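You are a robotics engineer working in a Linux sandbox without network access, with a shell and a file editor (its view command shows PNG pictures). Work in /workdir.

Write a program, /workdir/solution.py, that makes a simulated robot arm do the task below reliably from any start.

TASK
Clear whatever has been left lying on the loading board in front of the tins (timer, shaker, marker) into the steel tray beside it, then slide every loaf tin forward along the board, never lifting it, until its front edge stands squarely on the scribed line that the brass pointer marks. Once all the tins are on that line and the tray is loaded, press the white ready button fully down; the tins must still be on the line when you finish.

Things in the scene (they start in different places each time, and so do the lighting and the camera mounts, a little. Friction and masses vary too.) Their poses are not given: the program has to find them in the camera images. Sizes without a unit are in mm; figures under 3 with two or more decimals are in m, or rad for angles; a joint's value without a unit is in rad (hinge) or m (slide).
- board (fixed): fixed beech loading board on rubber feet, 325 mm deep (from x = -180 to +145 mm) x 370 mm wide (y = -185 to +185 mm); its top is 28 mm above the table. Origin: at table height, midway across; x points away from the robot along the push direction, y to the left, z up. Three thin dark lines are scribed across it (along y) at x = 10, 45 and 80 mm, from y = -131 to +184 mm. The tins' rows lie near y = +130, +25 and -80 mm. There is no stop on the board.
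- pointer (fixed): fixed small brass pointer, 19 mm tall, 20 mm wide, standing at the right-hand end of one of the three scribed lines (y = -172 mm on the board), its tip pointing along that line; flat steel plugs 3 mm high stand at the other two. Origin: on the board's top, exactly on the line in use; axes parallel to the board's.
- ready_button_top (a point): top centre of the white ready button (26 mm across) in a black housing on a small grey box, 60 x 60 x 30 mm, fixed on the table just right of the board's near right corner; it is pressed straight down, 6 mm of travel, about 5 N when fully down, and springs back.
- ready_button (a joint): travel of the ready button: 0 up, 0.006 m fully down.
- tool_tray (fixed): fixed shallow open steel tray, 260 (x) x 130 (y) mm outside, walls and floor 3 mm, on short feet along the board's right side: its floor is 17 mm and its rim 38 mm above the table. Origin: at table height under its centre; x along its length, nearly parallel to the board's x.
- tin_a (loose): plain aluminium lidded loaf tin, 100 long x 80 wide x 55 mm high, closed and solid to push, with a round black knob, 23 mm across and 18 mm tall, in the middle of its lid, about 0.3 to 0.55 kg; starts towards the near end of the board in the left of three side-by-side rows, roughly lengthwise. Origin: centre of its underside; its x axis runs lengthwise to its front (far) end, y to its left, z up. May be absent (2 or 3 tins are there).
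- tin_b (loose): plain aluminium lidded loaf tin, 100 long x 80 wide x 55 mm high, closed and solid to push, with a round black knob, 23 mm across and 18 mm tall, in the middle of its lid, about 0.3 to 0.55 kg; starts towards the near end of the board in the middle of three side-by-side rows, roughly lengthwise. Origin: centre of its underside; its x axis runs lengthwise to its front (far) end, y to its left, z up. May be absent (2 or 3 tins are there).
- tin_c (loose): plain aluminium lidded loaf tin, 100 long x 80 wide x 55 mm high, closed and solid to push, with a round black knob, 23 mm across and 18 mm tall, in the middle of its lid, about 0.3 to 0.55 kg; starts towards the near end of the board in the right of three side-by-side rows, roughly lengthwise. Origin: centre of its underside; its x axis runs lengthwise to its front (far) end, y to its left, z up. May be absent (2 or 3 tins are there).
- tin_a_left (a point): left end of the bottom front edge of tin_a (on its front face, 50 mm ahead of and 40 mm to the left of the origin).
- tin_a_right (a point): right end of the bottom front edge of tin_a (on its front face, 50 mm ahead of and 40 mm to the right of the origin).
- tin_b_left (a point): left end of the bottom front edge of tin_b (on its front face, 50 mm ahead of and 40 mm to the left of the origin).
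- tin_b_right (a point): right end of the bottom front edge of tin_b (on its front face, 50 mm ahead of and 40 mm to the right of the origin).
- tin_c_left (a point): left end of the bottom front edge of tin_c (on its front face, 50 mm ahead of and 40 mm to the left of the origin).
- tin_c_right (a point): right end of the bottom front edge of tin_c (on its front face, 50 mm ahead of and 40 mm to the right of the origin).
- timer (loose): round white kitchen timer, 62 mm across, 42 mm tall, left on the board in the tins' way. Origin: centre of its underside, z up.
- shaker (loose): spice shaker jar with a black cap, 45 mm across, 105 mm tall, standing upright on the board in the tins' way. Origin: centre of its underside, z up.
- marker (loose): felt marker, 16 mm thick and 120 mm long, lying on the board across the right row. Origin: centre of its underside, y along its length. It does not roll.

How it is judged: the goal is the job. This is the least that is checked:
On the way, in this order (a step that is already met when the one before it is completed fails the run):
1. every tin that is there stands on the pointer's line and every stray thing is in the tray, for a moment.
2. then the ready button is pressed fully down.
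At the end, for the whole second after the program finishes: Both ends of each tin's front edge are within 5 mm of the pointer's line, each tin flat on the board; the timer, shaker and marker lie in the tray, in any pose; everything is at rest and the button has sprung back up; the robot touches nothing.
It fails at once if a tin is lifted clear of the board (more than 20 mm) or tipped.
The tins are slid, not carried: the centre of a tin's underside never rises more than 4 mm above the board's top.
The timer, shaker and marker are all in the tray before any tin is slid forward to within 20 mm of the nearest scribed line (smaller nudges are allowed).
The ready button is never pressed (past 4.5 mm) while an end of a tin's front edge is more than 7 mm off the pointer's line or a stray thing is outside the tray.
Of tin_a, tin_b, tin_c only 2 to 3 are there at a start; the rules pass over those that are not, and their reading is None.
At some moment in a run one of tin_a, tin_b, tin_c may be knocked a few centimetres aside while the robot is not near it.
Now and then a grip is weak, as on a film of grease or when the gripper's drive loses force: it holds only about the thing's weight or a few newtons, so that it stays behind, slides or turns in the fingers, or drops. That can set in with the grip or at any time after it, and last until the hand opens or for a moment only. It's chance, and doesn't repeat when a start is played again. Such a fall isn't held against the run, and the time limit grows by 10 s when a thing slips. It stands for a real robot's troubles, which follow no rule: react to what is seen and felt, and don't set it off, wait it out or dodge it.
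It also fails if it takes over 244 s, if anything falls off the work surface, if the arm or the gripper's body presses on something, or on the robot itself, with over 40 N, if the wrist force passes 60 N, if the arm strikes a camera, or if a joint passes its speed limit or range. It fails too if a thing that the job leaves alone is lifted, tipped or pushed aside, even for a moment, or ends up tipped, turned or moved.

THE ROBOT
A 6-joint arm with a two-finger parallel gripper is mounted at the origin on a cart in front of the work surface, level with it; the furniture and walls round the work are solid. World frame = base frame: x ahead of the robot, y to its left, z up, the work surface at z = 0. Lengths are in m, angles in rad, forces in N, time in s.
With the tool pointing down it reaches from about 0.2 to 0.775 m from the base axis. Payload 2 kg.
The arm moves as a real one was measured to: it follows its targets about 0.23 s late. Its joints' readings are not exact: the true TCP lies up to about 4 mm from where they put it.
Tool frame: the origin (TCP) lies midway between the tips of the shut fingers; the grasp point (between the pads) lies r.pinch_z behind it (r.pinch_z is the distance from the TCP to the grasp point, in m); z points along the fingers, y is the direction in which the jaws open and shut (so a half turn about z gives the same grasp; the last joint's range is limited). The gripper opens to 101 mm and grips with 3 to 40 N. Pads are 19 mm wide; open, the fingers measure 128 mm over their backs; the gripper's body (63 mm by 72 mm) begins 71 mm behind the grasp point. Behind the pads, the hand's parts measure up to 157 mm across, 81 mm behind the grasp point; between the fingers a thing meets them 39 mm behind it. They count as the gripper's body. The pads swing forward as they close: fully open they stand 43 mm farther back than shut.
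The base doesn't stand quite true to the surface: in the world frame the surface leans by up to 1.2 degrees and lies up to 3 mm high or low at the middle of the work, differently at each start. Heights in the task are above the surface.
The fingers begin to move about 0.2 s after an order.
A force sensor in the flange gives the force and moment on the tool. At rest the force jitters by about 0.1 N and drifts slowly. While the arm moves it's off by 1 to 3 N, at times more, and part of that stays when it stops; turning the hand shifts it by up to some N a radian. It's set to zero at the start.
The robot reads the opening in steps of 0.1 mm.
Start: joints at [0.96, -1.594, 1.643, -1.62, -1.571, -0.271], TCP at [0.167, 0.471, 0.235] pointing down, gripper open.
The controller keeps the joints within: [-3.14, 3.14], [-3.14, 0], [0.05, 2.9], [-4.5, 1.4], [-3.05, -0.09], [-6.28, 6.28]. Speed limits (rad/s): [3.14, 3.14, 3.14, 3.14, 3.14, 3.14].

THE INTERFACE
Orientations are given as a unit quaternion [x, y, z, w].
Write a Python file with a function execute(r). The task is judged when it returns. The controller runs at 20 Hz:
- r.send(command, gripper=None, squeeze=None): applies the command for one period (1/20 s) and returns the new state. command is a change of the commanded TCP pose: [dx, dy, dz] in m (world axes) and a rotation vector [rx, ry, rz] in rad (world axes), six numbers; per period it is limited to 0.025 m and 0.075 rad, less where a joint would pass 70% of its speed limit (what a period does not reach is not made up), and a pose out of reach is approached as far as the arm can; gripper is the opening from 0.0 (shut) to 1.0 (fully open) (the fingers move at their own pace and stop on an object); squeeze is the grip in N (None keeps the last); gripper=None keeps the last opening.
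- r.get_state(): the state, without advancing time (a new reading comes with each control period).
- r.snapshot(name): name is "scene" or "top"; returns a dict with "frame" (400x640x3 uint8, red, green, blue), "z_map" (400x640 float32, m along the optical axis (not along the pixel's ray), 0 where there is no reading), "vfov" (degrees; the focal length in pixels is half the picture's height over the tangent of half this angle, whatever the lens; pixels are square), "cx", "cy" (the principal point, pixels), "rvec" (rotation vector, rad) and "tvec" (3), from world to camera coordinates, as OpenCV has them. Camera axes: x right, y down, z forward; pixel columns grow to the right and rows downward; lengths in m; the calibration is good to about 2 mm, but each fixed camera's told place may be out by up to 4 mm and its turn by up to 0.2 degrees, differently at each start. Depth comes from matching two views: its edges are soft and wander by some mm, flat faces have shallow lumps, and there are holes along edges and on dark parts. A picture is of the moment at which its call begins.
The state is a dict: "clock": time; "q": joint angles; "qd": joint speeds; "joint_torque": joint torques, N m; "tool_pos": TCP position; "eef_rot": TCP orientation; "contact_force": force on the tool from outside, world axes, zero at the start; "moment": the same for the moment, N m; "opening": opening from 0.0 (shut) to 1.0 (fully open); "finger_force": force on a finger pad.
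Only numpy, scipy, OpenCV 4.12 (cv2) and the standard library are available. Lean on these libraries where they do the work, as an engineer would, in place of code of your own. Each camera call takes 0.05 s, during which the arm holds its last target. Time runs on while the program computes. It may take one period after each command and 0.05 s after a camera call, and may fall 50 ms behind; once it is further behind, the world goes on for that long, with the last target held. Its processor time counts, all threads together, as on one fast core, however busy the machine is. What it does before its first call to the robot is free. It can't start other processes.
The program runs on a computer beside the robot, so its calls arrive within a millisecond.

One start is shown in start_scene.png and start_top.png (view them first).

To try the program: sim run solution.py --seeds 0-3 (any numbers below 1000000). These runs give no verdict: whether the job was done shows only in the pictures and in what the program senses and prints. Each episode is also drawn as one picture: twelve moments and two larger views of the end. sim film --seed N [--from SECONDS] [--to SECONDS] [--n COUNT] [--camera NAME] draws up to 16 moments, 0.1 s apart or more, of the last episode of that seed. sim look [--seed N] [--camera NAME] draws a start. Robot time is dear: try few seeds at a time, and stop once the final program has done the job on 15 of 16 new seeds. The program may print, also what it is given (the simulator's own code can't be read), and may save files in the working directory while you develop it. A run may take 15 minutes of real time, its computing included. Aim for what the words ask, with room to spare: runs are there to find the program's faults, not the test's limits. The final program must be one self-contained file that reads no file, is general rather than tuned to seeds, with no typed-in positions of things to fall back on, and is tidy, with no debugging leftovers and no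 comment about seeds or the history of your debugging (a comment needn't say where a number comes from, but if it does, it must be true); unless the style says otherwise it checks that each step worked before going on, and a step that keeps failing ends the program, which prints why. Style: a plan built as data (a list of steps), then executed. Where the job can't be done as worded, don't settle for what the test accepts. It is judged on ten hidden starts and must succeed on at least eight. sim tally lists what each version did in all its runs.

View /workdir/start_scene.png

View /workdir/start_top.png

```bash
cd /workdir; ls -la; sim --help; sim run --help; sim look --help; sim film --help; nproc; python3 -c "import cv2,scipy,numpy;print(cv2.__version__,scipy.__version__,numpy.__version__)"; python3 -c "import matplotlib"
```

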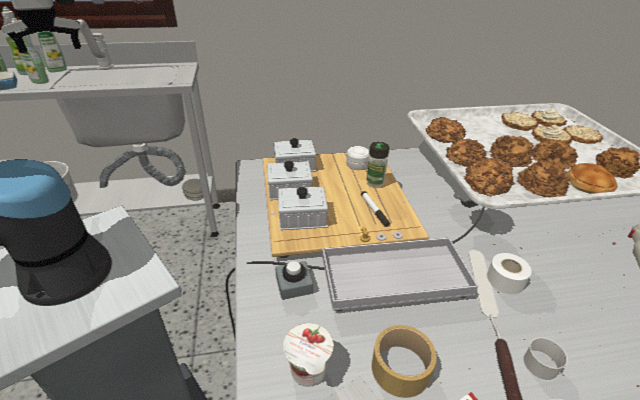

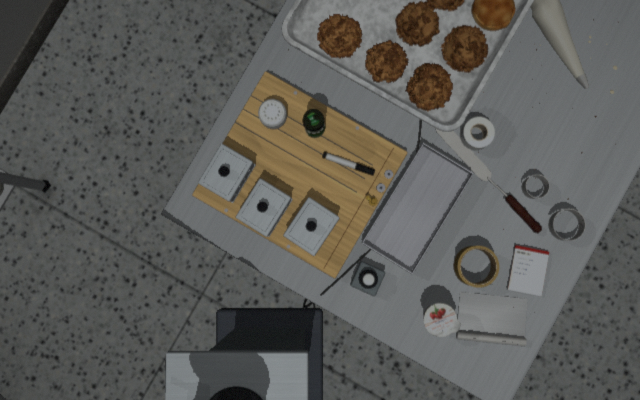

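```text
total 824
drwxr-xr-x  3 agent agent   4096 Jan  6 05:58 .
drwxr-xr-x 23 root  root    4096 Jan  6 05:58 ..
drwxr-xr-x  2 agent agent   4096 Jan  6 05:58 pics
-rw-r--r--  1 agent agent 448197 Jan  1  1970 start_scene.png
-rw-r--r--  1 agent agent 379733 Jan  1  1970 start_top.png
usage: sim [-h] {run,look,film,tally} ...

positional arguments:
  {run,look,film,tally}

options:
  -h, --help            show this help message and exit
usage: sim run [-h] [--seeds SEEDS] [--film] program

positional arguments:
  program

options:
  -h, --help     show this help message and exit
  --seeds SEEDS
  --film
usage: sim look [-h] [--seed SEED] [--camera CAMERA]

options:
  -h, --help       show this help message and exit
  --seed SEED
  --camera CAMERA
usage: sim film [-h] [--seed SEED] [--from START] [--to STOP] [--n N]
                [--camera CAMERA]

options:
  -h, --help       show this help message and exit
  --seed SEED
  --from START
  --to STOP
  --n N
  --camera CAMERA
4
4.12.0 1.16.1 2.3.5
Traceback (most recent call last):
  File "<string>", line 1, in <module>
    import matplotlib
ModuleNotFoundError: No module named 'matplotlib'
```

```bash
cd /workdir; mkdir -p data; cat > probe.py <<'E'
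import numpy as np, pickle, time, os
def execute(r):
    s=r.get_state()
    print(s, r.pinch_z, [a for a in dir(r) if not a.startswith('_')])
    d={'state':s}
    for n in ('top','scene'):
        d[n]=[r.snapshot(n) for _ in range(4)]
    k=len([f for f in os.listdir('data') if f.startswith('s')])
    pickle.dump(d,open('data/s%d_%d.pkl'%(k,int(time.time()*1000)%100000),'wb'))
    for n in ('top','scene'):
        print({k:v for k,v in d[n][0].items() if k not in('frame','z_map')})
E
time sim run probe.py --seeds 0-7; ls data pics
```

```text
seed 0: ran (1.7 s)
  peaks (forces smoothed over 0.04 s; joint_speed as a share of its limit): {'wrist_N': 0.03, 'joint_speed': 0.0}
  printed:
    {'clock': 0.0, 'q': array([ 0.9597  , -1.5939  ,  1.6434  , -1.6203  , -1.5708  , -0.271308]), 'qd': array([ 0.00066169, -0.00056103, -0.00153891, -0.00071619, -0.00047331,
            0.00032143]), 'joint_torque': array([ 2.94074333e-02, -2.14939267e+01, -2.24716627e+01, -2.42816241e+00,
           -2.12190466e-02,  1.91076296e-02]), 'tool_pos': array([0.166637  , 0.47140795, 0.23499387]), 'eef_rot': array([8.16482556e-01, 5.77370103e-01, 2.34862347e-06, 1.10913735e-06]), 'contact_force': array([0., 0., 0.]), 'moment': array([-5.97932999e-05, -8.41310832e-04,  5.08917672e-04]), 'finger_force': 0.0, 'opening': 1.0003174603174603} 0.015 ['Unreachable', 'get_state', 'pinch_z', 'send', 'snapshot']
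    {'vfov': 36.1359239419652, 'cx': 321.5908833248703, 'cy': 205.24150938770447, 'rvec': array([ 2.17991771, -2.17181376,  0.0772027 ]), 'tvec': array([-0.1825866 ,  0.50488325,  1.34066706])}
    {'vfov': 54.243119947635805, 'cx': 326.0328851481522, 'cy': 201.57633970003775, 'rvec': array([ 2.05694236, -0.86445569,  0.39428022]), 'tvec': array([-0.48500965,  0.17293966,  0.73139069])}
seed 1: ran (1.7 s)
  peaks (forces smoothed over 0.04 s; joint_speed as a share of its limit): {'wrist_N': 0.02, 'joint_speed': 0.0}
  printed:
    {'clock': 0.0, 'q': array([ 0.9597  , -1.5939  ,  1.6434  , -1.6203  , -1.5708  , -0.271296]), 'qd': array([-0.00023497,  0.00044935, -0.00153818, -0.00033051,  0.00215628,
            0.00159697]), 'joint_torque': array([-4.05509907e-01, -2.07456843e+01, -2.25002486e+01, -2.45451539e+00,
            2.06537787e-02,  4.43740151e-02]), 'tool_pos': array([0.166637  , 0.47140795, 0.23499387]), 'eef_rot': array([8.16486020e-01, 5.77365204e-01, 2.34863013e-06, 1.10912326e-06]), 'contact_force': array([0., 0., 0.]), 'moment': array([0.00975127, 0.00650047, 0.00367439]), 'finger_force': 0.0, 'opening': 1.0003174603174603} 0.015 ['Unreachable', 'get_state', 'pinch_z', 'send', 'snapshot']
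    {'vfov': 36.1359239419652, 'cx': 321.5908833248703, 'cy': 205.24150938770447, 'rvec': array([ 2.18460432, -2.22668162,  0.05299836]), 'tvec': array([-0.19154843,  0.47813595,  1.35127621])}
    {'vfov': 54.243119947635805, 'cx': 326.0328851481522, 'cy': 201.57633970003775, 'rvec': array([ 2.07797332, -0.85820476,  0.4094248 ]), 'tvec': array([-0.49518749,  0.18750911,  0.71018085])}
seed 2: ran (1.7 s)
  peaks (forces smoothed over 0.04 s; joint_speed as a share of its limit): {'wrist_N': 0.02, 'joint_speed': 0.0}
  printed:
    {'clock': 0.0, 'q': array([ 0.9597  , -1.5939  ,  1.6434  , -1.6203  , -1.5708  , -0.271296]), 'qd': array([-0.00085373, -0.00073718,  0.00031746,  0.00138312,  0.00046564,
           -0.00149328]), 'joint_torque': array([ 1.35452061e-01, -2.17848625e+01, -2.24602576e+01, -2.42134461e+00,
           -1.42827444e-02, -3.43089530e-02]), 'tool_pos': array([0.166637  , 0.47140795, 0.23499387]), 'eef_rot': array([8.16486020e-01, 5.77365204e-01, 2.34863013e-06, 1.10912326e-06]), 'contact_force': array([0., 0., 0.]), 'moment': array([-0.00014969,  0.00141665,  0.00106828]), 'finger_force': 0.0, 'opening': 1.0003174603174603} 0.015 ['Unreachable', 'get_state', 'pinch_z', 'send', 'snapshot']
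    {'vfov': 36.1359239419652, 'cx': 321.5908833248703, 'cy': 205.24150938770447, 'rvec': array([ 2.13955732, -2.20425108,  0.0682453 ]), 'tvec': array([-0.17883976,  0.49430418,  1.36336608])}
    {'vfov': 54.243119947635805, 'cx': 326.0328851481522, 'cy': 201.57633970003775, 'rvec': array([ 2.07363578, -0.84241704,  0.42103374]), 'tvec': array([-0.49582518,  0.15579941,  0.73432376])}
seed 3: ran (1.7 s)
  peaks (forces smoothed over 0.04 s; joint_speed as a share of its limit): {'wrist_N': 0.03, 'joint_speed': 0.0}
  printed:
    {'clock': 0.0, 'q': array([ 0.9597  , -1.5939  ,  1.6434  , -1.6203  , -1.5708  , -0.271296]), 'qd': array([-0.00084079,  0.00082395, -0.00015136,  0.00128542, -0.00047179,
           -0.00090519]), 'joint_torque': array([ 5.23164711e-01, -2.19690651e+01, -2.24609567e+01, -2.36285810e+00,
            3.91404073e-02, -6.81913860e-03]), 'tool_pos': array([0.166637  , 0.47140795, 0.23499387]), 'eef_rot': array([8.16486020e-01, 5.77365204e-01, 2.34863013e-06, 1.10912326e-06]), 'contact_force': array([0., 0., 0.]), 'moment': array([-0.00767663,  0.00120237,  0.00585209]), 'finger_force': 0.0, 'opening': 1.0003174603174603} 0.015 ['Unreachable', 'get_state', 'pinch_z', 'send', 'snapshot']
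    {'vfov': 36.1359239419652, 'cx': 321.5908833248703, 'cy': 205.24150938770447, 'rvec': array([ 2.1599707 , -2.18795256,  0.08007343]), 'tvec': array([-0.18589335,  0.48759546,  1.35291562])}
    {'vfov': 54.243119947635805, 'cx': 326.0328851481522, 'cy': 201.57633970003775, 'rvec': array([ 2.08212624, -0.7779281 ,  0.44466941]), 'tvec': array([-0.48555286,  0.14989625,  0.72642122])}
seed 4: ran (1.7 s)
  peaks (forces smoothed over 0.04 s; joint_speed as a share of its limit): {'wrist_N': 0.02, 'joint_speed': 0.0}
  printed:
    {'clock': 0.0, 'q': array([ 0.9597  , -1.5939  ,  1.6434  , -1.6203  , -1.5708  , -0.271296]), 'qd': array([-0.00014067,  0.00044479, -0.00032374, -0.00082893, -0.00072126,
            0.00046055]), 'joint_torque': array([ -0.29613045, -20.85905457, -22.53520456,  -2.4421073 ,
            -0.06109747,  -0.02607923]), 'tool_pos': array([0.166637  , 0.47140795, 0.23499387]), 'eef_rot': array([8.16486020e-01, 5.77365204e-01, 2.34863013e-06, 1.10912326e-06]), 'contact_force': array([0., 0., 0.]), 'moment': array([ 0.00136178, -0.00254697,  0.01191858]), 'finger_force': 0.0, 'opening': 1.0003174603174603} 0.015 ['Unreachable', 'get_state', 'pinch_z', 'send', 'snapshot']
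    {'vfov': 36.1359239419652, 'cx': 321.5908833248703, 'cy': 205.24150938770447, 'rvec': array([ 2.15622394, -2.22440579,  0.09034141]), 'tvec': array([-0.18727528,  0.5182013 ,  1.33545142])}
    {'vfov': 54.243119947635805, 'cx': 326.0328851481522, 'cy': 201.57633970003775, 'rvec': array([ 2.1136369 , -0.87055757,  0.41173768]), 'tvec': array([-0.49625386,  0.17510114,  0.72593697])}
seed 5: ran (1.7 s)
  peaks (forces smoothed over 0.04 s; joint_speed as a share of its limit): {'wrist_N': 0.02, 'joint_speed': 0.0}
  printed:
    {'clock': 0.0, 'q': array([ 0.9597  , -1.5939  ,  1.6434  , -1.6203  , -1.5708  , -0.271308]), 'qd': array([ 2.33857885e-04,  2.09981649e-03, -1.35984675e-03, -1.18892654e-03,
           -6.85244290e-05,  1.68159046e-04]), 'joint_torque': array([ 3.24628720e-02, -2.19277732e+01, -2.25162919e+01, -2.37955423e+00,
           -7.82968873e-02,  2.22004218e-02]), 'tool_pos': array([0.166637  , 0.47140795, 0.23499387]), 'eef_rot': array([8.16482556e-01, 5.77370103e-01, 2.34862347e-06, 1.10913735e-06]), 'contact_force': array([0., 0., 0.]), 'moment': array([-0.01147033, -0.00403424, -0.00097858]), 'finger_force': 0.0, 'opening': 1.0003174603174603} 0.015 ['Unreachable', 'get_state', 'pinch_z', 'send', 'snapshot']
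    {'vfov': 36.1359239419652, 'cx': 321.5908833248703, 'cy': 205.24150938770447, 'rvec': array([ 2.14885704, -2.19044026,  0.07998043]), 'tvec': array([-0.18696104,  0.49916655,  1.35983981])}
    {'vfov': 54.243119947635805, 'cx': 326.0328851481522, 'cy': 201.57633970003775, 'rvec': array([ 2.0203823 , -0.86860822,  0.42887589]), 'tvec': array([-0.48829514,  0.20917913,  0.69413042])}
seed 6: ran (1.7 s)
  peaks (forces smoothed over 0.04 s; joint_speed as a share of its limit): {'wrist_N': 0.03, 'joint_speed': 0.0}
  printed:
    {'clock': 0.0, 'q': array([ 0.9597  , -1.5939  ,  1.6434  , -1.6203  , -1.5708  , -0.271296]), 'qd': array([-0.00076174,  0.00188054,  0.00019895, -0.00177584, -0.00025468,
            0.00067825]), 'joint_torque': array([-3.71195921e-01, -2.10427461e+01, -2.25154984e+01, -2.39012332e+00,
            1.66463378e-02,  2.13283448e-02]), 'tool_pos': array([0.166637  , 0.47140795, 0.23499387]), 'eef_rot': array([8.16486020e-01, 5.77365204e-01, 2.34863013e-06, 1.10912326e-06]), 'contact_force': array([0., 0., 0.]), 'moment': array([ 0.00141873, -0.00767613,  0.00529297]), 'finger_force': 0.0, 'opening': 1.0003174603174603} 0.015 ['Unreachable', 'get_state', 'pinch_z', 'send', 'snapshot']
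    {'vfov': 36.1359239419652, 'cx': 321.5908833248703, 'cy': 205.24150938770447, 'rvec': array([ 2.21158276, -2.16179093,  0.05672149]), 'tvec': array([-0.21341487,  0.48097663,  1.3747408 ])}
    {'vfov': 54.243119947635805, 'cx': 326.0328851481522, 'cy': 201.57633970003775, 'rvec': array([ 2.07732978, -0.87968879,  0.39581972]), 'tvec': array([-0.48745999,  0.20868483,  0.72078624])}
seed 7: ran (1.7 s)
  peaks (forces smoothed over 0.04 s; joint_speed as a share of its limit): {'wrist_N': 0.04, 'joint_speed': 0.0}
  printed:
    {'clock': 0.0, 'q': array([ 0.9597  , -1.5939  ,  1.6434  , -1.6203  , -1.5708  , -0.271308]), 'qd': array([-7.25144222e-04,  4.28541086e-05,  3.67898597e-04,  2.14301335e-04,
            1.33261162e-03, -9.42085838e-04]), 'joint_torque': array([  0.28408559, -21.99203501, -22.48618745,  -2.30304317,
            -0.04483585,  -0.06631851]), 'tool_pos': array([0.166637  , 0.47140795, 0.23499387]), 'eef_rot': array([8.16482556e-01, 5.77370103e-01, 2.34862347e-06, 1.10913735e-06]), 'contact_force': array([0., 0., 0.]), 'moment': array([ 0.00904574, -0.00315296, -0.00835197]), 'finger_force': 0.0, 'opening': 1.0003174603174603} 0.015 ['Unreachable', 'get_state', 'pinch_z', 'send', 'snapshot']
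    {'vfov': 36.1359239419652, 'cx': 321.5908833248703, 'cy': 205.24150938770447, 'rvec': array([ 2.17270455, -2.20879338,  0.08844612]), 'tvec': array([-0.20922184,  0.4852358 ,  1.33339991])}
    {'vfov': 54.243119947635805, 'cx': 326.0328851481522, 'cy': 201.57633970003775, 'rvec': array([ 2.00673136, -0.87534682,  0.44802521]), 'tvec': array([-0.49656375,  0.19600306,  0.7072948 ])}
8 run
data:
s0_86987.pkl
s1_87006.pkl
s2_87138.pkl
s3_87665.pkl
s4_7567.pkl
s5_8227.pkl
s6_9185.pkl
s7_10278.pkl

pics:

real	0m48.508s
user	0m0.048s
sys	0m0.025s
```

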